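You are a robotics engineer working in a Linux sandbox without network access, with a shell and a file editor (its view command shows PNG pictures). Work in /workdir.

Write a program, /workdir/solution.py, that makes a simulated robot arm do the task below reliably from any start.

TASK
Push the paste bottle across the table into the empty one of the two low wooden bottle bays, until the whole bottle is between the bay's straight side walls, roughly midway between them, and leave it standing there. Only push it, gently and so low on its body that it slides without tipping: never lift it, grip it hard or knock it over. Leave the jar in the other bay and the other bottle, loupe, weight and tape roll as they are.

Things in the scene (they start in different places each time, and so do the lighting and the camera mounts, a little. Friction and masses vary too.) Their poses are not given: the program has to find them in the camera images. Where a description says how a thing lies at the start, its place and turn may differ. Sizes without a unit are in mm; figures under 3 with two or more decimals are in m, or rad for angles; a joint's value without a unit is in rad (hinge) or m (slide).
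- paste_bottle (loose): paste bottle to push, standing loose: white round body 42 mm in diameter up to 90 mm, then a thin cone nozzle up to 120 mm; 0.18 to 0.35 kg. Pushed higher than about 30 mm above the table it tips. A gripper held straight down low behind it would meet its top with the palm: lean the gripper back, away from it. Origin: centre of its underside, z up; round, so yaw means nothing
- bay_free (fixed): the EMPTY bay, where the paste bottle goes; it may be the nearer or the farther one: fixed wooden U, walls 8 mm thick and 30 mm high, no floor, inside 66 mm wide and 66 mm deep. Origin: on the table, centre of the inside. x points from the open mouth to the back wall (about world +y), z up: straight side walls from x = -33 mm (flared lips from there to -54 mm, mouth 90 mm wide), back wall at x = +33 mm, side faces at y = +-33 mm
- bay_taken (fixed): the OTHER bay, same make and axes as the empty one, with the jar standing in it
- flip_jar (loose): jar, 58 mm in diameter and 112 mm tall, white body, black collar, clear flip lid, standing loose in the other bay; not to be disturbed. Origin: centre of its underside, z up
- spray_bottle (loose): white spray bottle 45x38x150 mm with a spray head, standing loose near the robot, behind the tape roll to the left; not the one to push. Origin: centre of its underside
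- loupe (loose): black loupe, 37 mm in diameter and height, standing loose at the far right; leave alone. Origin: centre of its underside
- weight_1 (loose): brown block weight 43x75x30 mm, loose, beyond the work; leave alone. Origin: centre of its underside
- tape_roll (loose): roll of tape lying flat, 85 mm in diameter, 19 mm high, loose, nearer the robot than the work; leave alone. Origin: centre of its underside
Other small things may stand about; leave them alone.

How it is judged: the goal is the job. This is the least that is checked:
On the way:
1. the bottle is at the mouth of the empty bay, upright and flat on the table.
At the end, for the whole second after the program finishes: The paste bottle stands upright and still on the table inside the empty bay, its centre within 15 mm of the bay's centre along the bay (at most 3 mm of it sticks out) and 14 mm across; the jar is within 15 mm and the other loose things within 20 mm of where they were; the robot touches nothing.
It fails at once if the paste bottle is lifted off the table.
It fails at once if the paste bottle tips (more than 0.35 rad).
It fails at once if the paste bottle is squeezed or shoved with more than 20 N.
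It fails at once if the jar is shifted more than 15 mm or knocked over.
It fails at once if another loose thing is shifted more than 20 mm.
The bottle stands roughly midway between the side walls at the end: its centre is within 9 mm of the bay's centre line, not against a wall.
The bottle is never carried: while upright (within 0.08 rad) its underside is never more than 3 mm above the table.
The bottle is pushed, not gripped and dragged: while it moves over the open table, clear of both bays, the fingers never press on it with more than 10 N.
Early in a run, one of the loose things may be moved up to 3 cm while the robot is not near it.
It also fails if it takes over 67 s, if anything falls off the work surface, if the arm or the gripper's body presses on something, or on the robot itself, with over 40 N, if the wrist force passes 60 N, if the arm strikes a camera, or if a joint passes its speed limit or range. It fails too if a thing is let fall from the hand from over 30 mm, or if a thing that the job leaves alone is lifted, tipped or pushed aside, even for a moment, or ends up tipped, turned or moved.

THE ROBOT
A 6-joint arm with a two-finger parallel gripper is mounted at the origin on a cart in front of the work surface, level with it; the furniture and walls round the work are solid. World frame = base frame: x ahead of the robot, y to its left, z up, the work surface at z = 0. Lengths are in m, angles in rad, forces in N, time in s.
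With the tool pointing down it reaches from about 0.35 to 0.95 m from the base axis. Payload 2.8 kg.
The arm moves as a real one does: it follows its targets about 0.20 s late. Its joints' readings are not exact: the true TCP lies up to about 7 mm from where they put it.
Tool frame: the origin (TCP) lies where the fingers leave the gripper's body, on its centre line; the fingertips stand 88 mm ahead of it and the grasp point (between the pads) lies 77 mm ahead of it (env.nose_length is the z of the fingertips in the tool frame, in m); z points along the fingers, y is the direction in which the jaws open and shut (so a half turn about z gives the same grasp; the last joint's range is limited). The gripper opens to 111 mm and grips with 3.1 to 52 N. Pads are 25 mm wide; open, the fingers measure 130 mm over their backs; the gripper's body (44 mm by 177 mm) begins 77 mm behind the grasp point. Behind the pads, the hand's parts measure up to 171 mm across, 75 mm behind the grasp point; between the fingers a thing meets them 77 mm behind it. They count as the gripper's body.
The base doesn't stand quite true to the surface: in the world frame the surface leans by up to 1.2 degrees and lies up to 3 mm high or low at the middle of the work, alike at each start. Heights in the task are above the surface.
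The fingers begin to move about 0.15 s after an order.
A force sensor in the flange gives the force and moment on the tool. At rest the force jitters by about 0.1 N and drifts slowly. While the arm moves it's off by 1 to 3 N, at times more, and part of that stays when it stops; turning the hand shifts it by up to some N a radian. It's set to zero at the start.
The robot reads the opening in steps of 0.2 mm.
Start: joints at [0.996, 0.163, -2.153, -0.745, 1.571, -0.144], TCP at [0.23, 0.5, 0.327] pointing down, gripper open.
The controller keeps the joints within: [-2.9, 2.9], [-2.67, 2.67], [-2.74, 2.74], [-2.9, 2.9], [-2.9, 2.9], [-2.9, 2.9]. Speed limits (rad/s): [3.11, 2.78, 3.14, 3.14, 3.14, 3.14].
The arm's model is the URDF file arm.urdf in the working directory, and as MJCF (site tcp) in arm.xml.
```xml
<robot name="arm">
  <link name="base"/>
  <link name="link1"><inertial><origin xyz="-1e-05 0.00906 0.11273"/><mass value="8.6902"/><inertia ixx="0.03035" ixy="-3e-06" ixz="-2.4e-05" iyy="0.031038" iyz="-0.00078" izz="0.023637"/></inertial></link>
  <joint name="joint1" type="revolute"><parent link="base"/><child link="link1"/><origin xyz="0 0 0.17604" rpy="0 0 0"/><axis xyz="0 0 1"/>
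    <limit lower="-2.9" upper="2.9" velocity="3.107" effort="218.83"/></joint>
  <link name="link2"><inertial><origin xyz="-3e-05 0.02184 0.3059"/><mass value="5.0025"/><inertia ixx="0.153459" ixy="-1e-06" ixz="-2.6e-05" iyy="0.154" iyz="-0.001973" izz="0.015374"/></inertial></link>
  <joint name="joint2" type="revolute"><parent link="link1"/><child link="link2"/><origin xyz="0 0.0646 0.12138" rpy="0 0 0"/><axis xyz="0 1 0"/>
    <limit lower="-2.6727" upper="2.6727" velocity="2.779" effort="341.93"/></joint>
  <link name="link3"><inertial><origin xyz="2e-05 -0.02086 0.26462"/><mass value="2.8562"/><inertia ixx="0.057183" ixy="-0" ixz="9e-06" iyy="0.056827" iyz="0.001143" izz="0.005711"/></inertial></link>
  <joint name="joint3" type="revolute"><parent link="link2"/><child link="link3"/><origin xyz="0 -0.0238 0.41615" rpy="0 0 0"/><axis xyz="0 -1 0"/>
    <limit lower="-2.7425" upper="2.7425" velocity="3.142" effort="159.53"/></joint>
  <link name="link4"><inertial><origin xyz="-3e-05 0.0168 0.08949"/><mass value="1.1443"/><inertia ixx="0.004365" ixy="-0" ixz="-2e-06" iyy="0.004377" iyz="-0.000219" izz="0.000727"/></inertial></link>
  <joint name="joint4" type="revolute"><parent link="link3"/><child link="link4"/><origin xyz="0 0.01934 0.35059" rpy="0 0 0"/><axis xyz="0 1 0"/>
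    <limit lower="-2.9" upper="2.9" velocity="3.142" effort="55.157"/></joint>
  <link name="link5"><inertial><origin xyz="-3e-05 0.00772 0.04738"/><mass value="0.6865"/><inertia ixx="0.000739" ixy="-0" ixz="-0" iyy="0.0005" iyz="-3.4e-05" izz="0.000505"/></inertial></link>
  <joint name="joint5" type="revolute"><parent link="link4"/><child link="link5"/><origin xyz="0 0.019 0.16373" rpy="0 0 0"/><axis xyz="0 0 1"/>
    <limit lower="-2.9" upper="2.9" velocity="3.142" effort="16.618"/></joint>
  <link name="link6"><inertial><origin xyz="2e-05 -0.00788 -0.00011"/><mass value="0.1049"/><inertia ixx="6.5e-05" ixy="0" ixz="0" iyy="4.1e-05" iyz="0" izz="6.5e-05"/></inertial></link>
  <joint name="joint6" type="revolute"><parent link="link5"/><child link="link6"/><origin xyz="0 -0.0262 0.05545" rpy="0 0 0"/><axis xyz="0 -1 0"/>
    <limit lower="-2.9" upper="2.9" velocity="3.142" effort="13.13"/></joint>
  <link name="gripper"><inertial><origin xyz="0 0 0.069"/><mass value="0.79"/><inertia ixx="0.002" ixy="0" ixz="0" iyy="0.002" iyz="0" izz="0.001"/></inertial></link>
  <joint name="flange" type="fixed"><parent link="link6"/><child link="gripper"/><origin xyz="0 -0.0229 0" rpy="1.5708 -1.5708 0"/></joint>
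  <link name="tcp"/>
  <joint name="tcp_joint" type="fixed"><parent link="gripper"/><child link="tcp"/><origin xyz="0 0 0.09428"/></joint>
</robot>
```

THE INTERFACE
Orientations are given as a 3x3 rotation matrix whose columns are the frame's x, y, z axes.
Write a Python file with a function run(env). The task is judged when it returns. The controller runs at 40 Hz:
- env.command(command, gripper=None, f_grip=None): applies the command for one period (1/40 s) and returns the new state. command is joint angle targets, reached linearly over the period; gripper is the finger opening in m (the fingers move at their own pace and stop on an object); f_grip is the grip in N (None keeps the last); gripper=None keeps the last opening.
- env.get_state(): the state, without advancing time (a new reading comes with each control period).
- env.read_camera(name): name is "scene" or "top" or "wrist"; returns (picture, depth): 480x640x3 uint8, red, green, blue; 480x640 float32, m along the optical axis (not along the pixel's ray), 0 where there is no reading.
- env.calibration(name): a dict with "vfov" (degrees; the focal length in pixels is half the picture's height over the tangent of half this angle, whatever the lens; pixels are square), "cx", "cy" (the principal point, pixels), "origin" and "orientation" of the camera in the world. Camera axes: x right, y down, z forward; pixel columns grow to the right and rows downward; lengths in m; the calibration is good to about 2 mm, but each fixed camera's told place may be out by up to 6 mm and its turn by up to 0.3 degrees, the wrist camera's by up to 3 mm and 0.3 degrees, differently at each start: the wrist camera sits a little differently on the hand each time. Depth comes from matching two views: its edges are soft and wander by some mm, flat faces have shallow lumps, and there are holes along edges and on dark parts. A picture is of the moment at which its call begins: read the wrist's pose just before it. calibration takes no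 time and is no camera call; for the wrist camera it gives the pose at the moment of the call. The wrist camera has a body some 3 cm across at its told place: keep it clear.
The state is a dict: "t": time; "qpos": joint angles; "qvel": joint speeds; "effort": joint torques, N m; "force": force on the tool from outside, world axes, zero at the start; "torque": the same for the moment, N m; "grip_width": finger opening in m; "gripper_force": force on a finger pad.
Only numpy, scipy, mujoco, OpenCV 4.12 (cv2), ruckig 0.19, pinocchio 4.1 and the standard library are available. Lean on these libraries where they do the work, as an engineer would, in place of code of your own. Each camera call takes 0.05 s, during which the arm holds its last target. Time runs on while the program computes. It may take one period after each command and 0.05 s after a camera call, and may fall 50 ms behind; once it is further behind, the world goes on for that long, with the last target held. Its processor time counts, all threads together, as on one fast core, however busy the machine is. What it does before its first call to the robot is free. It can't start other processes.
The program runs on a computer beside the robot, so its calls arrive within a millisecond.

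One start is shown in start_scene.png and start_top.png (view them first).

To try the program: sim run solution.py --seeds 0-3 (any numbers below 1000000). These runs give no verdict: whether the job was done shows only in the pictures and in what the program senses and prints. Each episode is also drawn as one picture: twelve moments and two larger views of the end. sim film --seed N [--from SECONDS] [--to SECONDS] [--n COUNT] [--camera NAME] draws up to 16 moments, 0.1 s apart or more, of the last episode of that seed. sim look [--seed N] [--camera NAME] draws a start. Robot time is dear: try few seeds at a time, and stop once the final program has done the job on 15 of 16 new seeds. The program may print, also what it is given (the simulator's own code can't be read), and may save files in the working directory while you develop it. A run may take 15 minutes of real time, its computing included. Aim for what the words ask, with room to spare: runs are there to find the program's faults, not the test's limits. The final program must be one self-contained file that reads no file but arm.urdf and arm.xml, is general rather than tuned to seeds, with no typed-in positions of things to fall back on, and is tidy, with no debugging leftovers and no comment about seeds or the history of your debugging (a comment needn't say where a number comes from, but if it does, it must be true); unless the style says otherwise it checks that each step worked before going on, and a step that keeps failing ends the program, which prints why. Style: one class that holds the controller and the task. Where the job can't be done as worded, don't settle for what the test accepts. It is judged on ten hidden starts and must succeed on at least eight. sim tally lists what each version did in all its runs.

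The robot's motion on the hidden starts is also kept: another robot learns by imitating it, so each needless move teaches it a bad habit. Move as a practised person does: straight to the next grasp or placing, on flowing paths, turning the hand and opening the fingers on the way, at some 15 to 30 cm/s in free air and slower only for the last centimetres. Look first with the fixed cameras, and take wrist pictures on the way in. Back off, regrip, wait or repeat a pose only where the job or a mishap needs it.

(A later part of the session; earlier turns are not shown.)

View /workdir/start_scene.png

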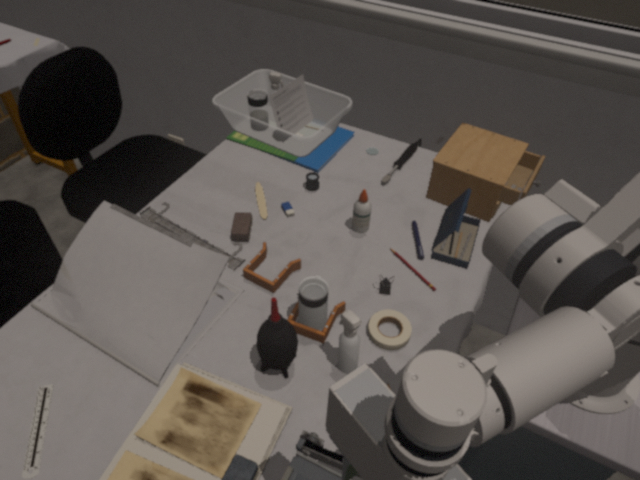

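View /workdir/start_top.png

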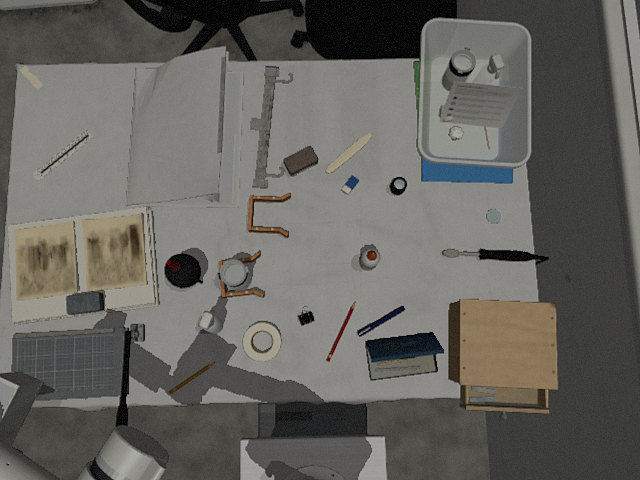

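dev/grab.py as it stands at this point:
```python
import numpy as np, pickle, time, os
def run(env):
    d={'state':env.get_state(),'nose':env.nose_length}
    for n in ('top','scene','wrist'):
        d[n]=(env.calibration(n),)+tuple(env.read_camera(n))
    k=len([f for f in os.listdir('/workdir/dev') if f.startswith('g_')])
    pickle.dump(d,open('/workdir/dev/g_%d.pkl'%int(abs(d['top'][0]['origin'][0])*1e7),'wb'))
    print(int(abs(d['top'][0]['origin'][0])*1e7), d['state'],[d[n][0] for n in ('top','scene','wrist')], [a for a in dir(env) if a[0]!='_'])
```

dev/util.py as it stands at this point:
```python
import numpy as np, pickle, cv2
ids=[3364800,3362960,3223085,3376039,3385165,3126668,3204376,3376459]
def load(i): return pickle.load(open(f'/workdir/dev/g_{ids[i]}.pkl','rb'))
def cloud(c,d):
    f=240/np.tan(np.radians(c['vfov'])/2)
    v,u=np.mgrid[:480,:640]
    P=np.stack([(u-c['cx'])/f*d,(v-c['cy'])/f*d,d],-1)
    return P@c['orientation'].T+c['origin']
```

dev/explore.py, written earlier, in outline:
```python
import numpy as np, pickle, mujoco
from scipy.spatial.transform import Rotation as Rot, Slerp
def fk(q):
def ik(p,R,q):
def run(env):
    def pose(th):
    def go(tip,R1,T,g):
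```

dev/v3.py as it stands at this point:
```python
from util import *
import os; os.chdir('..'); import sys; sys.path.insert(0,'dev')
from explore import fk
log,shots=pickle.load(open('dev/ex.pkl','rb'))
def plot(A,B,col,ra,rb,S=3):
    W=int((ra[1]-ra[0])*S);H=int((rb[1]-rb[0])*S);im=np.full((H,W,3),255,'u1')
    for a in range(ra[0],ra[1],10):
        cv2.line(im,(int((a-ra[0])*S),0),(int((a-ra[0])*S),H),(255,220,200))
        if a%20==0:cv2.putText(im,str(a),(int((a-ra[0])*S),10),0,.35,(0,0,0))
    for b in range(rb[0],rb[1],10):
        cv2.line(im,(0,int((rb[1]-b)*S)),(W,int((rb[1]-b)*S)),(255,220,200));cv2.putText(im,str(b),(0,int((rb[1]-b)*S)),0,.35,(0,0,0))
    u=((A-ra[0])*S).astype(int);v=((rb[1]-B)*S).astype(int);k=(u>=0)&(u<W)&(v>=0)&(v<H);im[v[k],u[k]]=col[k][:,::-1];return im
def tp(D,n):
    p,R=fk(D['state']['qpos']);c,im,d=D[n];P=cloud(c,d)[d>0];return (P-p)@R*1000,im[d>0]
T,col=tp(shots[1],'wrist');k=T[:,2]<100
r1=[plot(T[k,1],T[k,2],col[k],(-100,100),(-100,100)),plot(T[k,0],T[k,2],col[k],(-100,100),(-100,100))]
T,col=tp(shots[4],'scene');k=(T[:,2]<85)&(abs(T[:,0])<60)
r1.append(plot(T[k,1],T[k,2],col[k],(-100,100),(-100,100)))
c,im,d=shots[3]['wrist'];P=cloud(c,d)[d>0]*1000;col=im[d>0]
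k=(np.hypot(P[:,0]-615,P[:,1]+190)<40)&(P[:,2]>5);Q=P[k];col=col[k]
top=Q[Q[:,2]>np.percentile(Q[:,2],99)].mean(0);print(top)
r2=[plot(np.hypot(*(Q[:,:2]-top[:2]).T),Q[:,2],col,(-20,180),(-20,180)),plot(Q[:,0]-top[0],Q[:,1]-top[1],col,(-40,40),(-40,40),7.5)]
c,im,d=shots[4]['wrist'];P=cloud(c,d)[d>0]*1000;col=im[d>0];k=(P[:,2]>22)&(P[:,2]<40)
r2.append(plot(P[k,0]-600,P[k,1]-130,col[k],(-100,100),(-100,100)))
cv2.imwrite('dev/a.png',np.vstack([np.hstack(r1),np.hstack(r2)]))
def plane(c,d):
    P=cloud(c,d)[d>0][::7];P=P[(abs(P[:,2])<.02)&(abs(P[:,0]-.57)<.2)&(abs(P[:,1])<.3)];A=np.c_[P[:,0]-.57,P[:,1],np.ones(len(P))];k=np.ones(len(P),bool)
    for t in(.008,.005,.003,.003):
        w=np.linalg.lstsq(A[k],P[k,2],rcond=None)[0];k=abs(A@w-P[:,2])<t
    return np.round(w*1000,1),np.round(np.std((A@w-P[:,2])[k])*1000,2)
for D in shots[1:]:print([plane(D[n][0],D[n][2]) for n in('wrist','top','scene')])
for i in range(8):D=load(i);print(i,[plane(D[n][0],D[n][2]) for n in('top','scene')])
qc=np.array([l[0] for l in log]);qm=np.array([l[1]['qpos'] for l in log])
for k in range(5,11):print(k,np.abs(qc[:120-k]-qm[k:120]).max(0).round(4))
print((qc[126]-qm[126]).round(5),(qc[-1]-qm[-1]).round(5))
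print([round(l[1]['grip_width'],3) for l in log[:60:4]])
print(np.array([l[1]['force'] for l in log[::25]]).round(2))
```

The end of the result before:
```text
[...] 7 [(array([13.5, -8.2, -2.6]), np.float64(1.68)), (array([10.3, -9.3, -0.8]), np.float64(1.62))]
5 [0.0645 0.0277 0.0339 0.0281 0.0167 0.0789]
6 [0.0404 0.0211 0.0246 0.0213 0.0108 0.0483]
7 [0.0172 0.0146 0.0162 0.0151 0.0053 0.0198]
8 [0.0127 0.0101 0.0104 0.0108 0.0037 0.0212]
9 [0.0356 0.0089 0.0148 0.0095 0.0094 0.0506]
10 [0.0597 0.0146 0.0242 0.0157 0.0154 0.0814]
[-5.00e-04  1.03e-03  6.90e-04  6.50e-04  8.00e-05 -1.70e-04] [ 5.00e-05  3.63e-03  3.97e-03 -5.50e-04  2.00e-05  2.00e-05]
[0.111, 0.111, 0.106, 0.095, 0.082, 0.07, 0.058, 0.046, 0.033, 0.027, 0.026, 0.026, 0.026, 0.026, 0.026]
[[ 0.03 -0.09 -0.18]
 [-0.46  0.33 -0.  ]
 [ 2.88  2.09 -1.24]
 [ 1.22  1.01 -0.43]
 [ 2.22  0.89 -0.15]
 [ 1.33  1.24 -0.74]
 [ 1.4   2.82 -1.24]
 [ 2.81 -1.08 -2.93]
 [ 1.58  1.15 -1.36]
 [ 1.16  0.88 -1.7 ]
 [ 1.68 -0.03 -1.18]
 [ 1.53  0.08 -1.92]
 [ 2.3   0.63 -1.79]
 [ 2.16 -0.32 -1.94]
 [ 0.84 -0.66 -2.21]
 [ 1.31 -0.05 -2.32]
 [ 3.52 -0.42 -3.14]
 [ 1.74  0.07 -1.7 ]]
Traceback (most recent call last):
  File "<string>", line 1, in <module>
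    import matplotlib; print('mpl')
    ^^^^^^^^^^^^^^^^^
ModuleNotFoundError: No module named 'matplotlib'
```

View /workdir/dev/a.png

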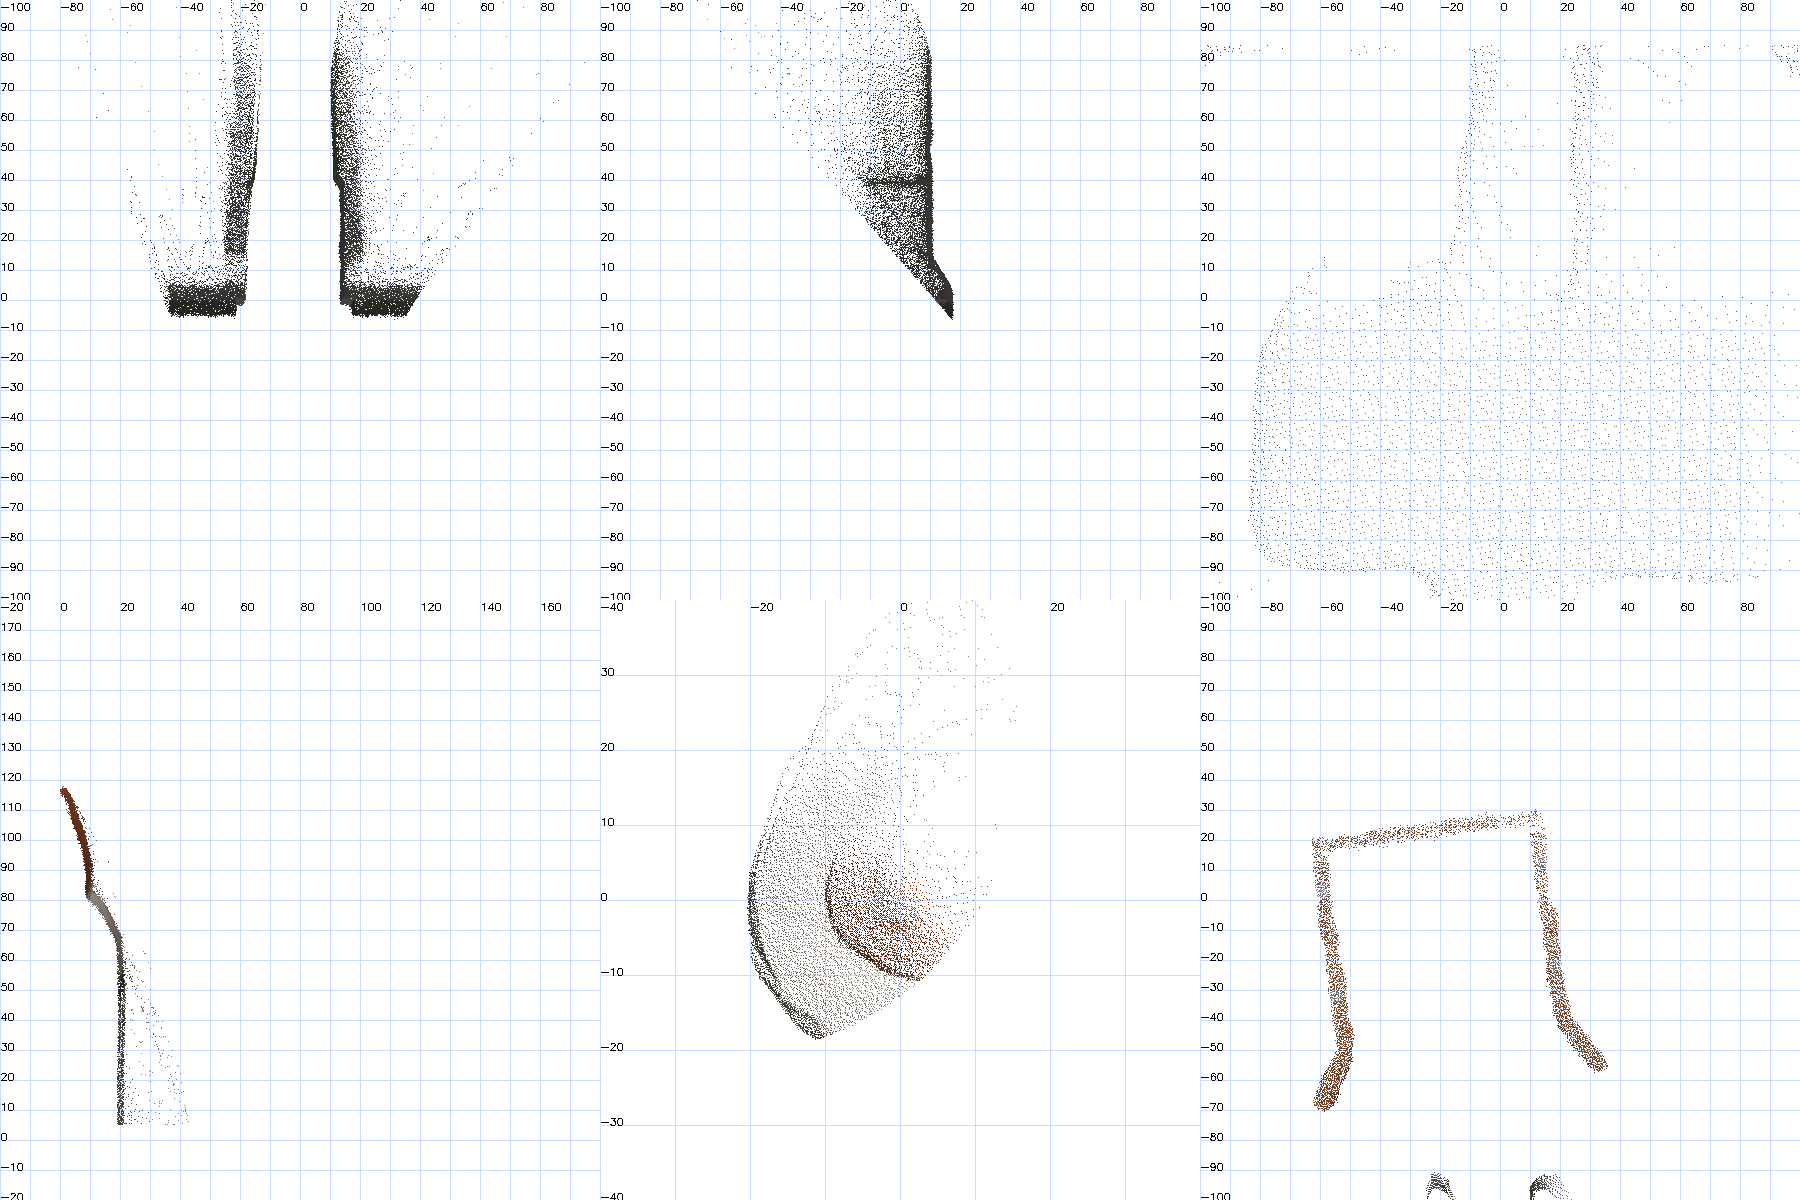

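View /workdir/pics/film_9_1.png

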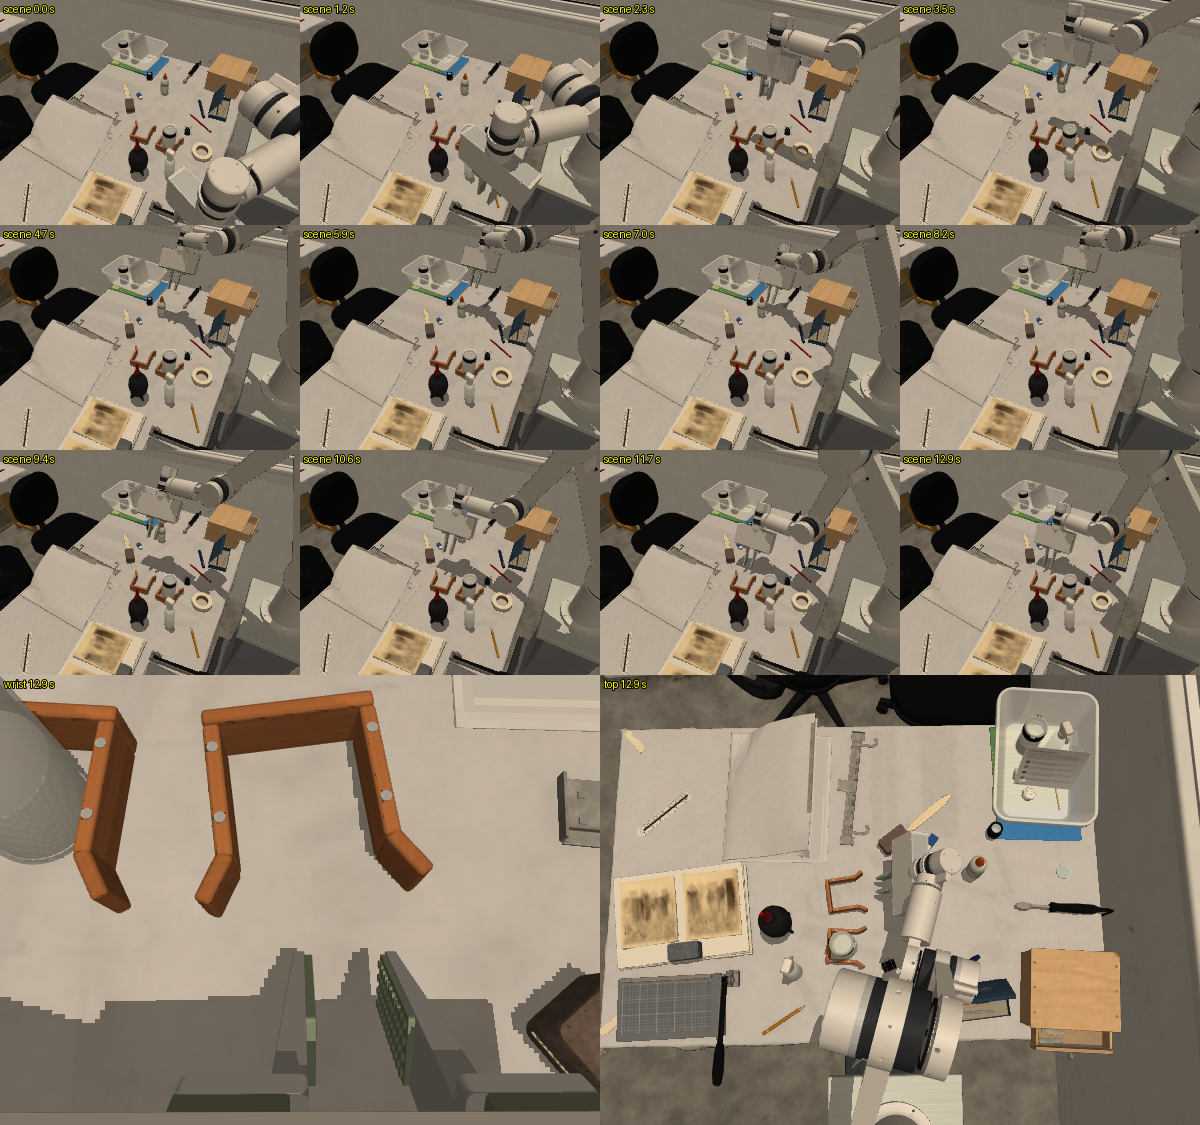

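```bash
cd /workdir; cat > dev/grab.py <<'E'
import pickle
def run(env):
    d={'state':env.get_state()}
    for n in ('top','wrist','scene'):
        d[n]=(env.calibration(n),)+tuple(env.read_camera(n))
    k=int(abs(d['top'][0]['origin'][0])*1e7)
    pickle.dump(d,open('/workdir/dev/g_%d.pkl'%k,'wb'));print('ID',k)
E
for s in 9 11 13 15 19 20 23 25 26 27 28 31; do echo -n "$s:"; sim run dev/grab.py --seeds $s | grep ID | awk '{print $2","}'; done | tr -d '\n' > dev/ids.txt; cat dev/ids.txt
cd dev; cat >> util.py <<E
ids=dict(enumerate(ids));ids.update({$(cat ids.txt)})
E
cat > v4.py <<'E'
from util import *
import os; os.chdir('..'); import sys; sys.path.insert(0,'dev')
from explore import fk
log,shots=pickle.load(open('dev/ex.pkl','rb'))
qc=np.array([l[0] for l in log]);qm=np.array([l[1]['qpos'] for l in log])
tip=lambda q:(lambda p,R:p+.088*R[:,2])(*fk(q))
pc=np.array([tip(q) for q in qc]);pm=np.array([tip(q) for q in qm])
print()
for i in range(8,len(qc),8):print(i,pc[i].round(3),((pm[i]-(pc[i-7]+pc[i-8])/2)*1000).round(1),((qm[i]-(qc[i-7]+qc[i-8])/2)*1000).round(1))
print((pm[-15:]-pc[-15:]).round(4))
for i in ids:
    D=load(i);p,R=fk(D['state']['qpos']);c,im,d=D['wrist'];T=(cloud(c,d)[d>0]-p)@R*1000
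    k=(T[:,2]>45)&(T[:,2]<75);o=[]
    for s in(-1,1):
        Q=T[k&(T[:,1]*s>40)&(T[:,1]*s<70)]
        o+=[np.median(Q[(abs(Q[:,0])<6),1]),np.median(Q[(Q[:,0]>5)&(Q[:,1]*s>57)&(Q[:,1]*s<63),0]),np.percentile(Q[:,0],95)]
    print(i,np.round(o,1))
E
python v4.py
```

```text
9:3102928,11:3138426,13:3366041,15:3164389,19:3176943,20:3427165,23:3195540,25:3181375,26:3152449,27:3245622,28:3079161,31:3073517,
8 [0.231 0.497 0.238] [-0.  0. -0.] [ 0.  0.  0.  0. -0.  0.]
16 [0.238 0.486 0.238] [-0.2  1.1 -0.4] [ 1.7  2.8  3.5  2.5 -0.6 -3.2]
24 [0.254 0.461 0.237] [ 0.8 -1.1 -0.7] [-2.2  0.3 -1.8 -1.2 -0.3 -6.5]
32 [0.279 0.421 0.235] [ 1.4 -1.4 -0. ] [-3.8 -1.1 -1.8 -1.   0.3 -8.2]
40 [0.313 0.369 0.234] [ 1.4 -0.8  0.1] [-3.6 -0.1  0.5  0.8  0.9 -8.8]
48 [0.353 0.308 0.231] [1.5 0.  0.5] [-2.5  0.8  3.6  3.4  1.3 -7.9]
56 [0.395 0.241 0.229] [1.4 1.  0.9] [ 0.3  1.5  6.3  5.6  0.6 -4.7]
64 [0.437 0.176 0.226] [1.7 2.1 2.3] [ 3.9  0.2  6.6  2.6 -0.9  0.5]
72 [0.475 0.116 0.224] [-1.1  2.4  3.7] [ 6.6 -9.5 -4.  -5.9 -2.4  5.4]
80 [0.507 0.067 0.222] [-1.6  2.7  3.4] [  7.  -10.2  -6.9  -8.4  -3.1   8.1]
88 [0.53  0.031 0.221] [-2.1  2.6  3.1] [  5.8 -11.3 -10.2 -10.9  -3.    8.6]
96 [0.544 0.01  0.22 ] [-2.5  2.1  2.8] [  4.2 -11.8 -12.5 -12.5  -2.6   7.8]
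104 [0.549 0.001 0.22 ] [-2.3  1.7  2.4] [  2.8 -10.5 -11.1  -9.9  -1.8   6.2]
112 [ 0.55 -0.    0.22] [-1.2  1.3  0.6] [ 2.1 -4.2 -5.6 -4.8 -0.9  3.9]
120 [ 0.55 -0.    0.22] [-0.4  0.5  0.4] [ 0.9 -1.7 -1.8 -1.6 -0.2  0.9]
128 [ 0.55 -0.    0.22] [-0.   0.1  0.1] [ 0.2 -0.3 -0.2 -0.2 -0.   0. ]
136 [ 0.552 -0.009  0.218] [ 0.2 -0.6 -0. ] [-1.4  0.4  0.6  0.6  0.7 -2.2]
144 [ 0.558 -0.041  0.21 ] [ 0.8 -2.4 -0. ] [-4.8  2.   3.2  2.8  2.3 -7.5]
152 [ 0.569 -0.094  0.197] [ 1.2 -2.6 -0. ] [-4.5  3.1  5.5  4.8  1.9 -7.3]
160 [ 0.581 -0.156  0.183] [ 1.2 -1.   0.5] [-0.8  1.9  5.6  4.6  0.1 -2.5]
168 [ 0.592 -0.209  0.17 ] [0.7 0.7 0.5] [ 2.1 -0.   1.8  1.1 -1.3  2.7]
176 [ 0.598 -0.241  0.162] [-0.4  1.9 -0.4] [ 2.7 -1.7 -4.6 -4.3 -1.6  5.6]
184 [ 0.6  -0.25  0.16] [-1.3  2.  -1.4] [ 1.7 -1.9 -8.3 -7.1 -1.4  5.7]
192 [ 0.6  -0.25  0.16] [-0.7  1.2 -0.2] [ 1.1 -2.1 -4.8 -3.7 -0.5  2.6]
200 [ 0.6  -0.25  0.16] [0.2 0.5 1. ] [ 0.7 -2.1 -0.9 -0.5 -0.   0.3]
208 [ 0.6   -0.25   0.156] [-0.1  0.2 -0.3] [ 0.2  0.3 -0.2  0.   0.  -0. ]
216 [ 0.603 -0.247  0.132] [ 1.  -1.4  0.1] [-0.8  2.4  4.   0.5  0.  -1. ]
224 [ 0.606 -0.244  0.096] [ 0.4 -4.8  0.1] [-5.8  3.1  4.6 -1.6  0.2 -1.7]
232 [ 0.609 -0.241  0.068] [-0.9 -6.2  1.1] [-8.6  0.6  6.3  6.1  0.  -2.3]
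240 [ 0.61 -0.24  0.06] [-1.7 -4.7  1.2] [-7.5 -1.4  4.7  9.8 -0.2 -2. ]
248 [ 0.61 -0.24  0.06] [-0.4 -1.7  1.3] [-2.5 -2.1  1.7  4.4 -0.1 -0.9]
256 [ 0.61 -0.24  0.06] [ 0.4 -0.7  1.5] [-0.5 -2.1  0.7  0.7  0.  -0.3]
264 [ 0.609 -0.241  0.07 ] [ 0.  -0.1  0.1] [-0.1 -0.1  0.1  0.1  0.  -0.1]
272 [ 0.605 -0.245  0.11 ] [-2.2  3.7 -4.1] [ 2.3  4.1 -2.2  5.5  0.8  2. ]
280 [ 0.601 -0.249  0.15 ] [-0.6  8.1 -5.1] [ 8.5  4.8 -7.2 -2.3  3.5  2.4]
288 [ 0.6  -0.25  0.16] [ 1.4  7.6 -6.3] [  9.4   7.4 -10.3 -15.5   4.7   3.4]
296 [ 0.6  -0.25  0.16] [ 0.5  3.9 -3.7] [ 4.7  4.2 -5.3 -7.2  2.   1.5]
304 [ 0.6  -0.25  0.16] [-0.4  1.4 -2.4] [ 1.1  3.  -1.9 -1.4  0.8  0.5]
312 [ 0.6   -0.241  0.16 ] [-0.1  0.5 -0.5] [ 0.4  0.4 -0.9 -0.7  0.5  0.3]
320 [ 0.6   -0.203  0.16 ] [-1.3 -2.7  0.7] [-4.  -1.8 -0.5  0.1 -2.2  3.8]
328 [ 0.6   -0.138  0.16 ] [-0.6 -0.2  0.2] [-0.5 -1.5 -2.4 -2.1 -0.8  5.7]
336 [ 0.6   -0.064  0.16 ] [ 0.7 -2.5  0.9] [-2.5  0.2  3.6  1.5 -1.9  3.7]
344 [ 0.6   -0.005  0.16 ] [ 1.4 -5.2  1.4] [-6.1  0.5  7.9  7.  -3.3 -1.8]
352 [0.6   0.026 0.16 ] [ 1.  -6.7  1.1] [-9.1 -0.7  8.1 11.7 -4.  -7.8]
360 [0.6  0.03 0.16] [ 0.7 -5.6  1.3] [-8.1 -2.5  5.1  9.8 -2.6 -8.5]
368 [0.6  0.03 0.16] [ 0.5 -2.1  1.7] [-3.  -2.9  1.6  3.  -1.  -2.4]
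376 [0.6  0.03 0.16] [ 0.5 -0.9  1.7] [-1.2 -2.9  0.5  0.6 -0.3 -0.4]
384 [0.6   0.03  0.146] [ 0.9 -0.5  1.4] [-0.4 -1.5 -0.7 -4.6 -0.1 -0.1]
392 [0.6   0.03  0.105] [ 1.3 -0.4 -0.7] [ -0.1   4.   -1.6 -12.   -0.   -0. ]
400 [0.6   0.03  0.057] [ 1.4 -0.4  0.6] [-0.   1.   1.5 -3.8 -0.  -0. ]
408 [0.6   0.03  0.029] [-0.1 -0.   1.3] [-0.1 -4.3  1.5  8.2 -0.  -0. ]
416 [0.6   0.03  0.025] [-2.9  0.8 -0.1] [-0.1 -5.  -3.2 10.8 -0.  -0. ]
424 [0.6   0.03  0.025] [-1.7  0.5  0.5] [-0.  -3.6 -4.   2.2 -0.  -0. ]
[[-0.0027  0.0007  0.0046]
 [-0.0029  0.0008  0.0028]
 [-0.003   0.0008  0.0015]
 [-0.003   0.0008  0.0007]
 [-0.0028  0.0008  0.0002]
 [-0.0026  0.0007  0.    ]
 [-0.0024  0.0006  0.    ]
 [-0.0021  0.0006  0.0002]
 [-0.0019  0.0005  0.0004]
 [-0.0017  0.0005  0.0005]
 [-0.0016  0.0004  0.0006]
 [-0.0015  0.0004  0.0007]
 [-0.0015  0.0004  0.0008]
 [-0.0014  0.0004  0.0008]
 [-0.0014  0.0003  0.0008]]
0 [-54.1   9.2   9.6  57.2   8.9   9.7]
1 [-57.3   9.3  10.2  54.    9.7  10. ]
2 [-54.6   9.    9.5  56.3   8.2   8.7]
3 [-54.8  11.4  11.8  55.6  11.3  11.6]
4 [-55.   11.4  12.   55.8  11.5  11.8]
5 [-54.2  13.8  14.1  56.   13.2  13.6]
6 [-54.1  10.8  11.1  57.2  10.1  10.9]
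7 [-55.7  10.4  11.2  55.6  10.7  11. ]
9 [-53.6  11.6  11.9  56.7  10.6  11.3]
11 [-54.    8.9   9.3  56.3   8.7   9.2]
13 [-53.2  11.3  11.7  57.3  10.4  11.3]
15 [-58.1  10.4  11.5  53.5  11.   11.2]
19 [-56.7   9.8  10.4  54.5   9.5   9.8]
20 [-55.1  11.1  11.5  56.2  10.6  11. ]
23 [-54.6  10.5  11.1  56.   10.2  10.5]
25 [-56.9   9.7  10.7  53.8  10.1  10.4]
26 [-55.9   8.7   9.1  55.1   8.2   8.4]
27 [-52.9  11.1  11.5  57.8   9.8  11.2]
28 [-56.5  11.7  12.5  55.2  11.9  12.2]
31 [-52.8  12.6  13.1  58.2  10.4  12.3]
```

```bash
cd /workdir/dev; cat > v5.py <<'E'
exec(open('v3.py').read().split("T,col=tp(shots[1]")[0])
import explore
out=[]
for b in(3,4,5):
    Ts=[];cs=[]
    for D in shots:
        fk(D['state']['qpos']);p=explore.d.xpos[b].copy();R=explore.d.xmat[b].reshape(3,3).copy()
        for n in('top','scene'):
            c,im,d=D[n];P=cloud(c,d);g=cv2.morphologyEx(d,cv2.MORPH_GRADIENT,np.ones((3,3)));k=(d>0)&(g<.02)&(P[...,2]>.15)
            Ts.append((P[k]-p)@R*1000);cs.append(im[k]//2)
    T=np.vstack(Ts);col=np.vstack(cs)
    if b==3:T[:,2]-=250
    k=(abs(T[:,0])<80)&(abs(T[:,1])<170)
    out.append(np.vstack([plot(T[k,1],T[k,2],col[k],(-160,160),(-160,280),2),plot(T[k,0],T[k,2],col[k],(-160,160),(-160,280),2)]))
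cv2.imwrite('dev/a.png',np.hstack(out))
E
python v5.py; cd ..; sim film --seed 1 --from 0 --to 3.2 --n 16 --camera top
```

View /workdir/dev/a.png

```text
picture: /workdir/pics/part_0_1.png
```

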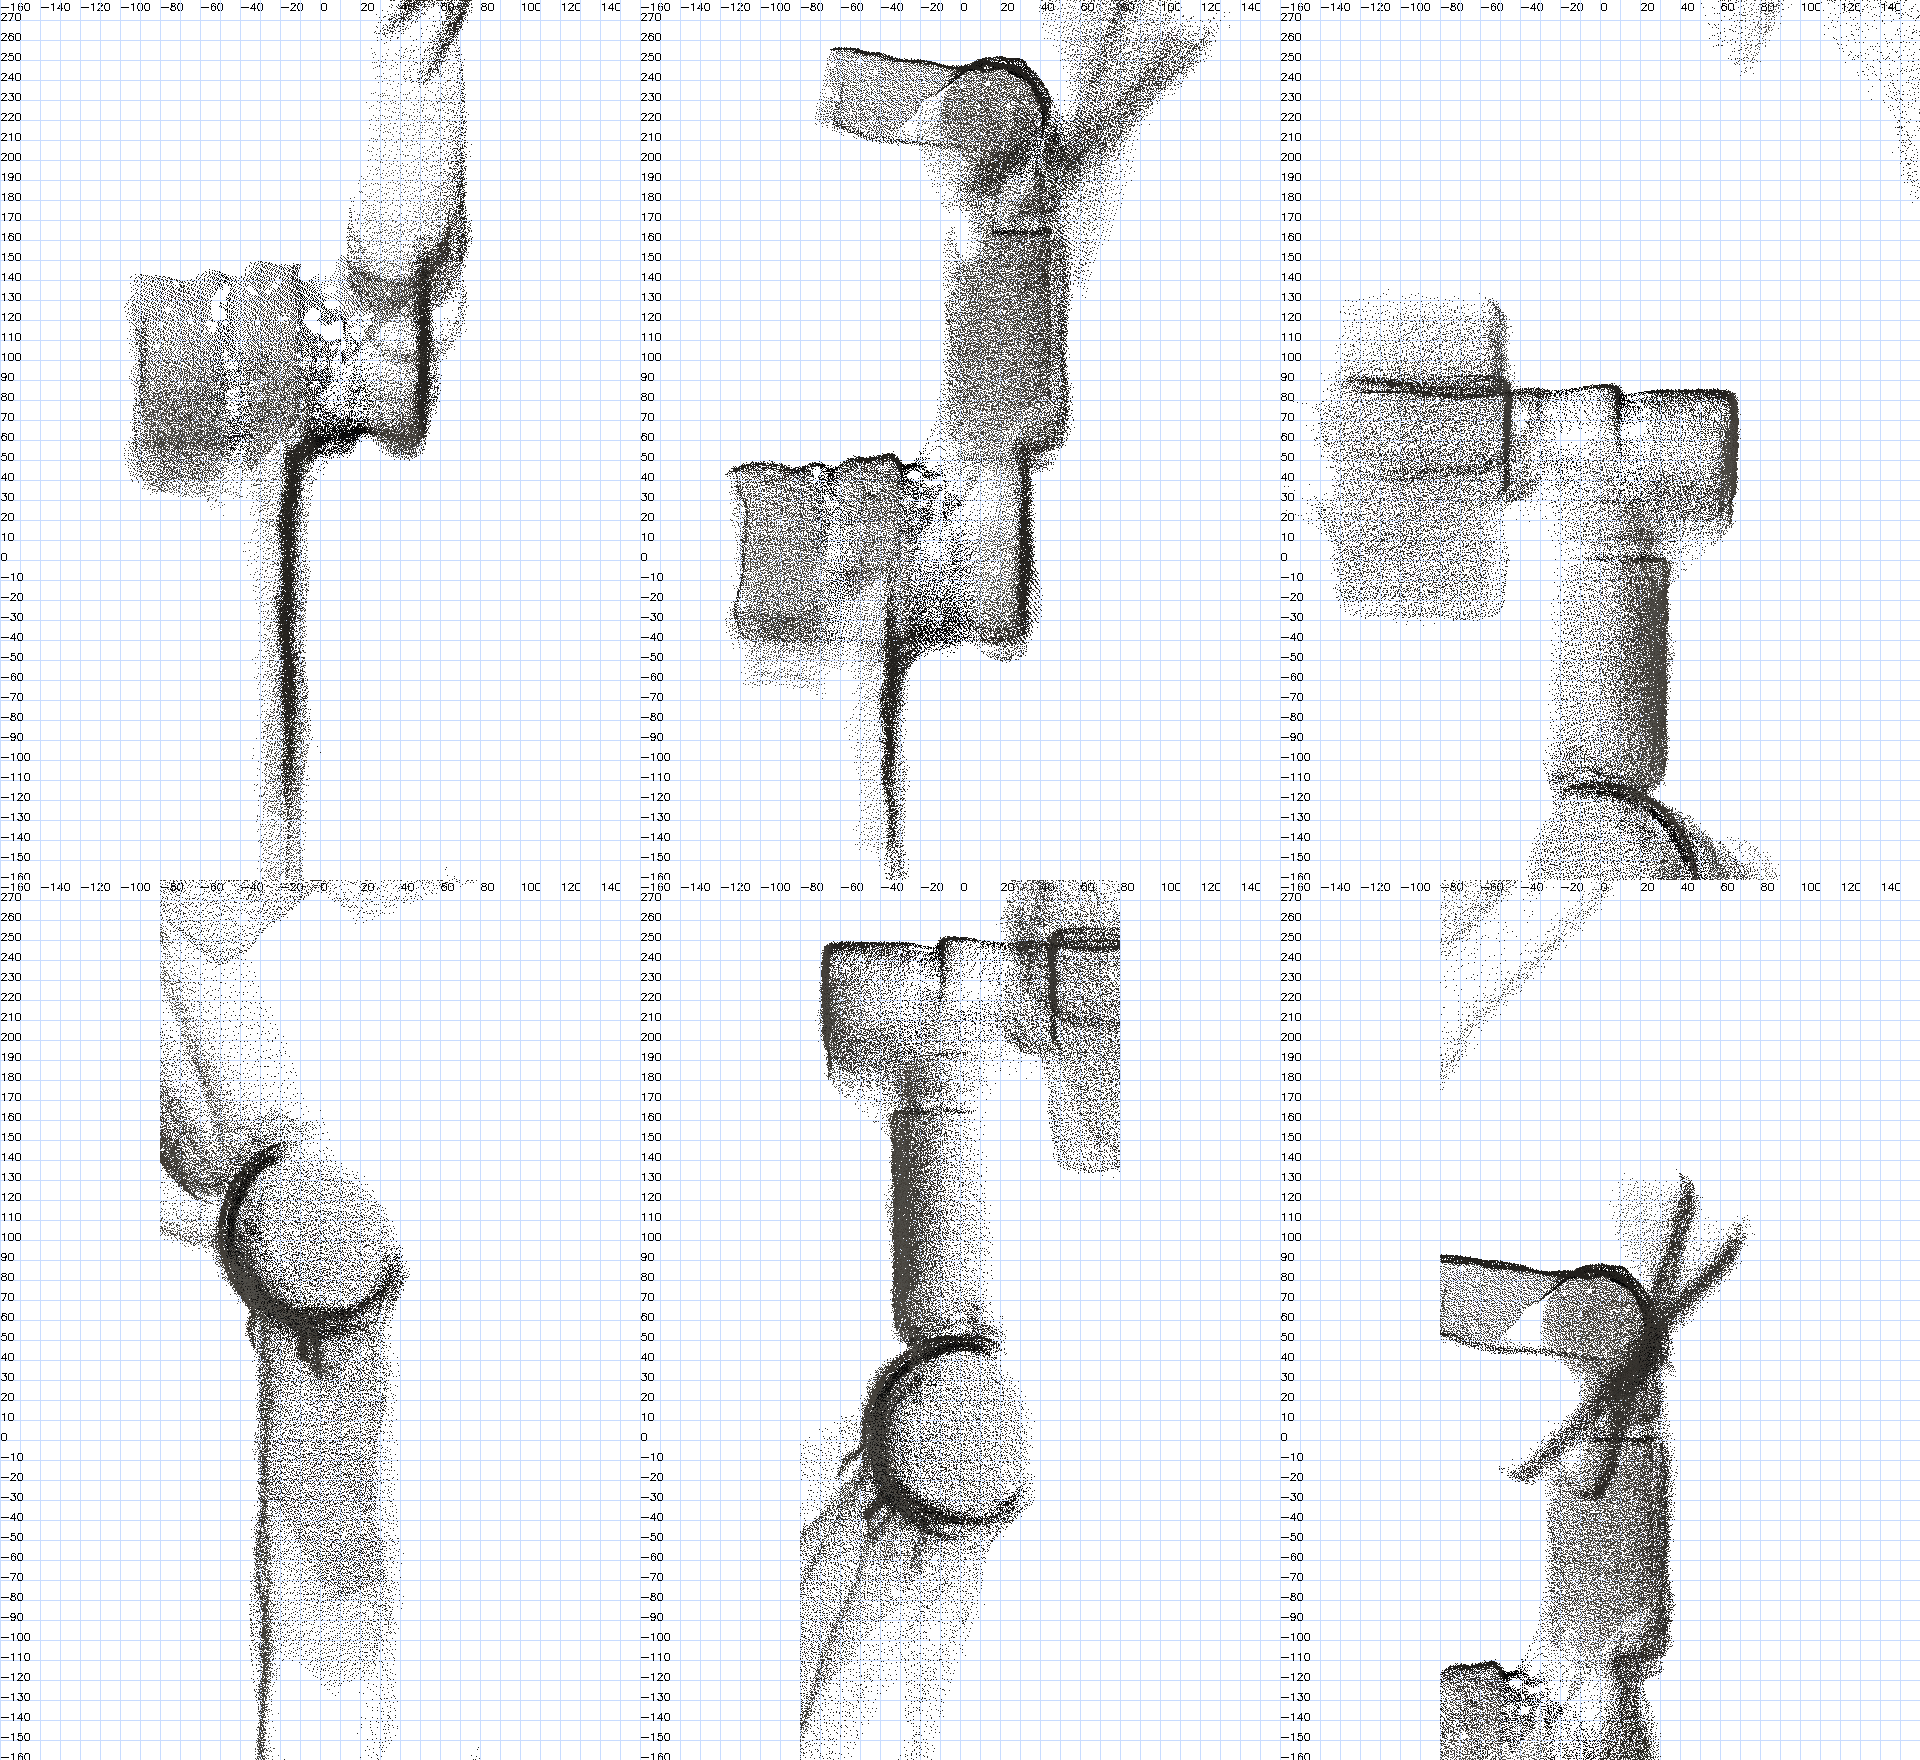

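View /workdir/pics/part_0_1.png

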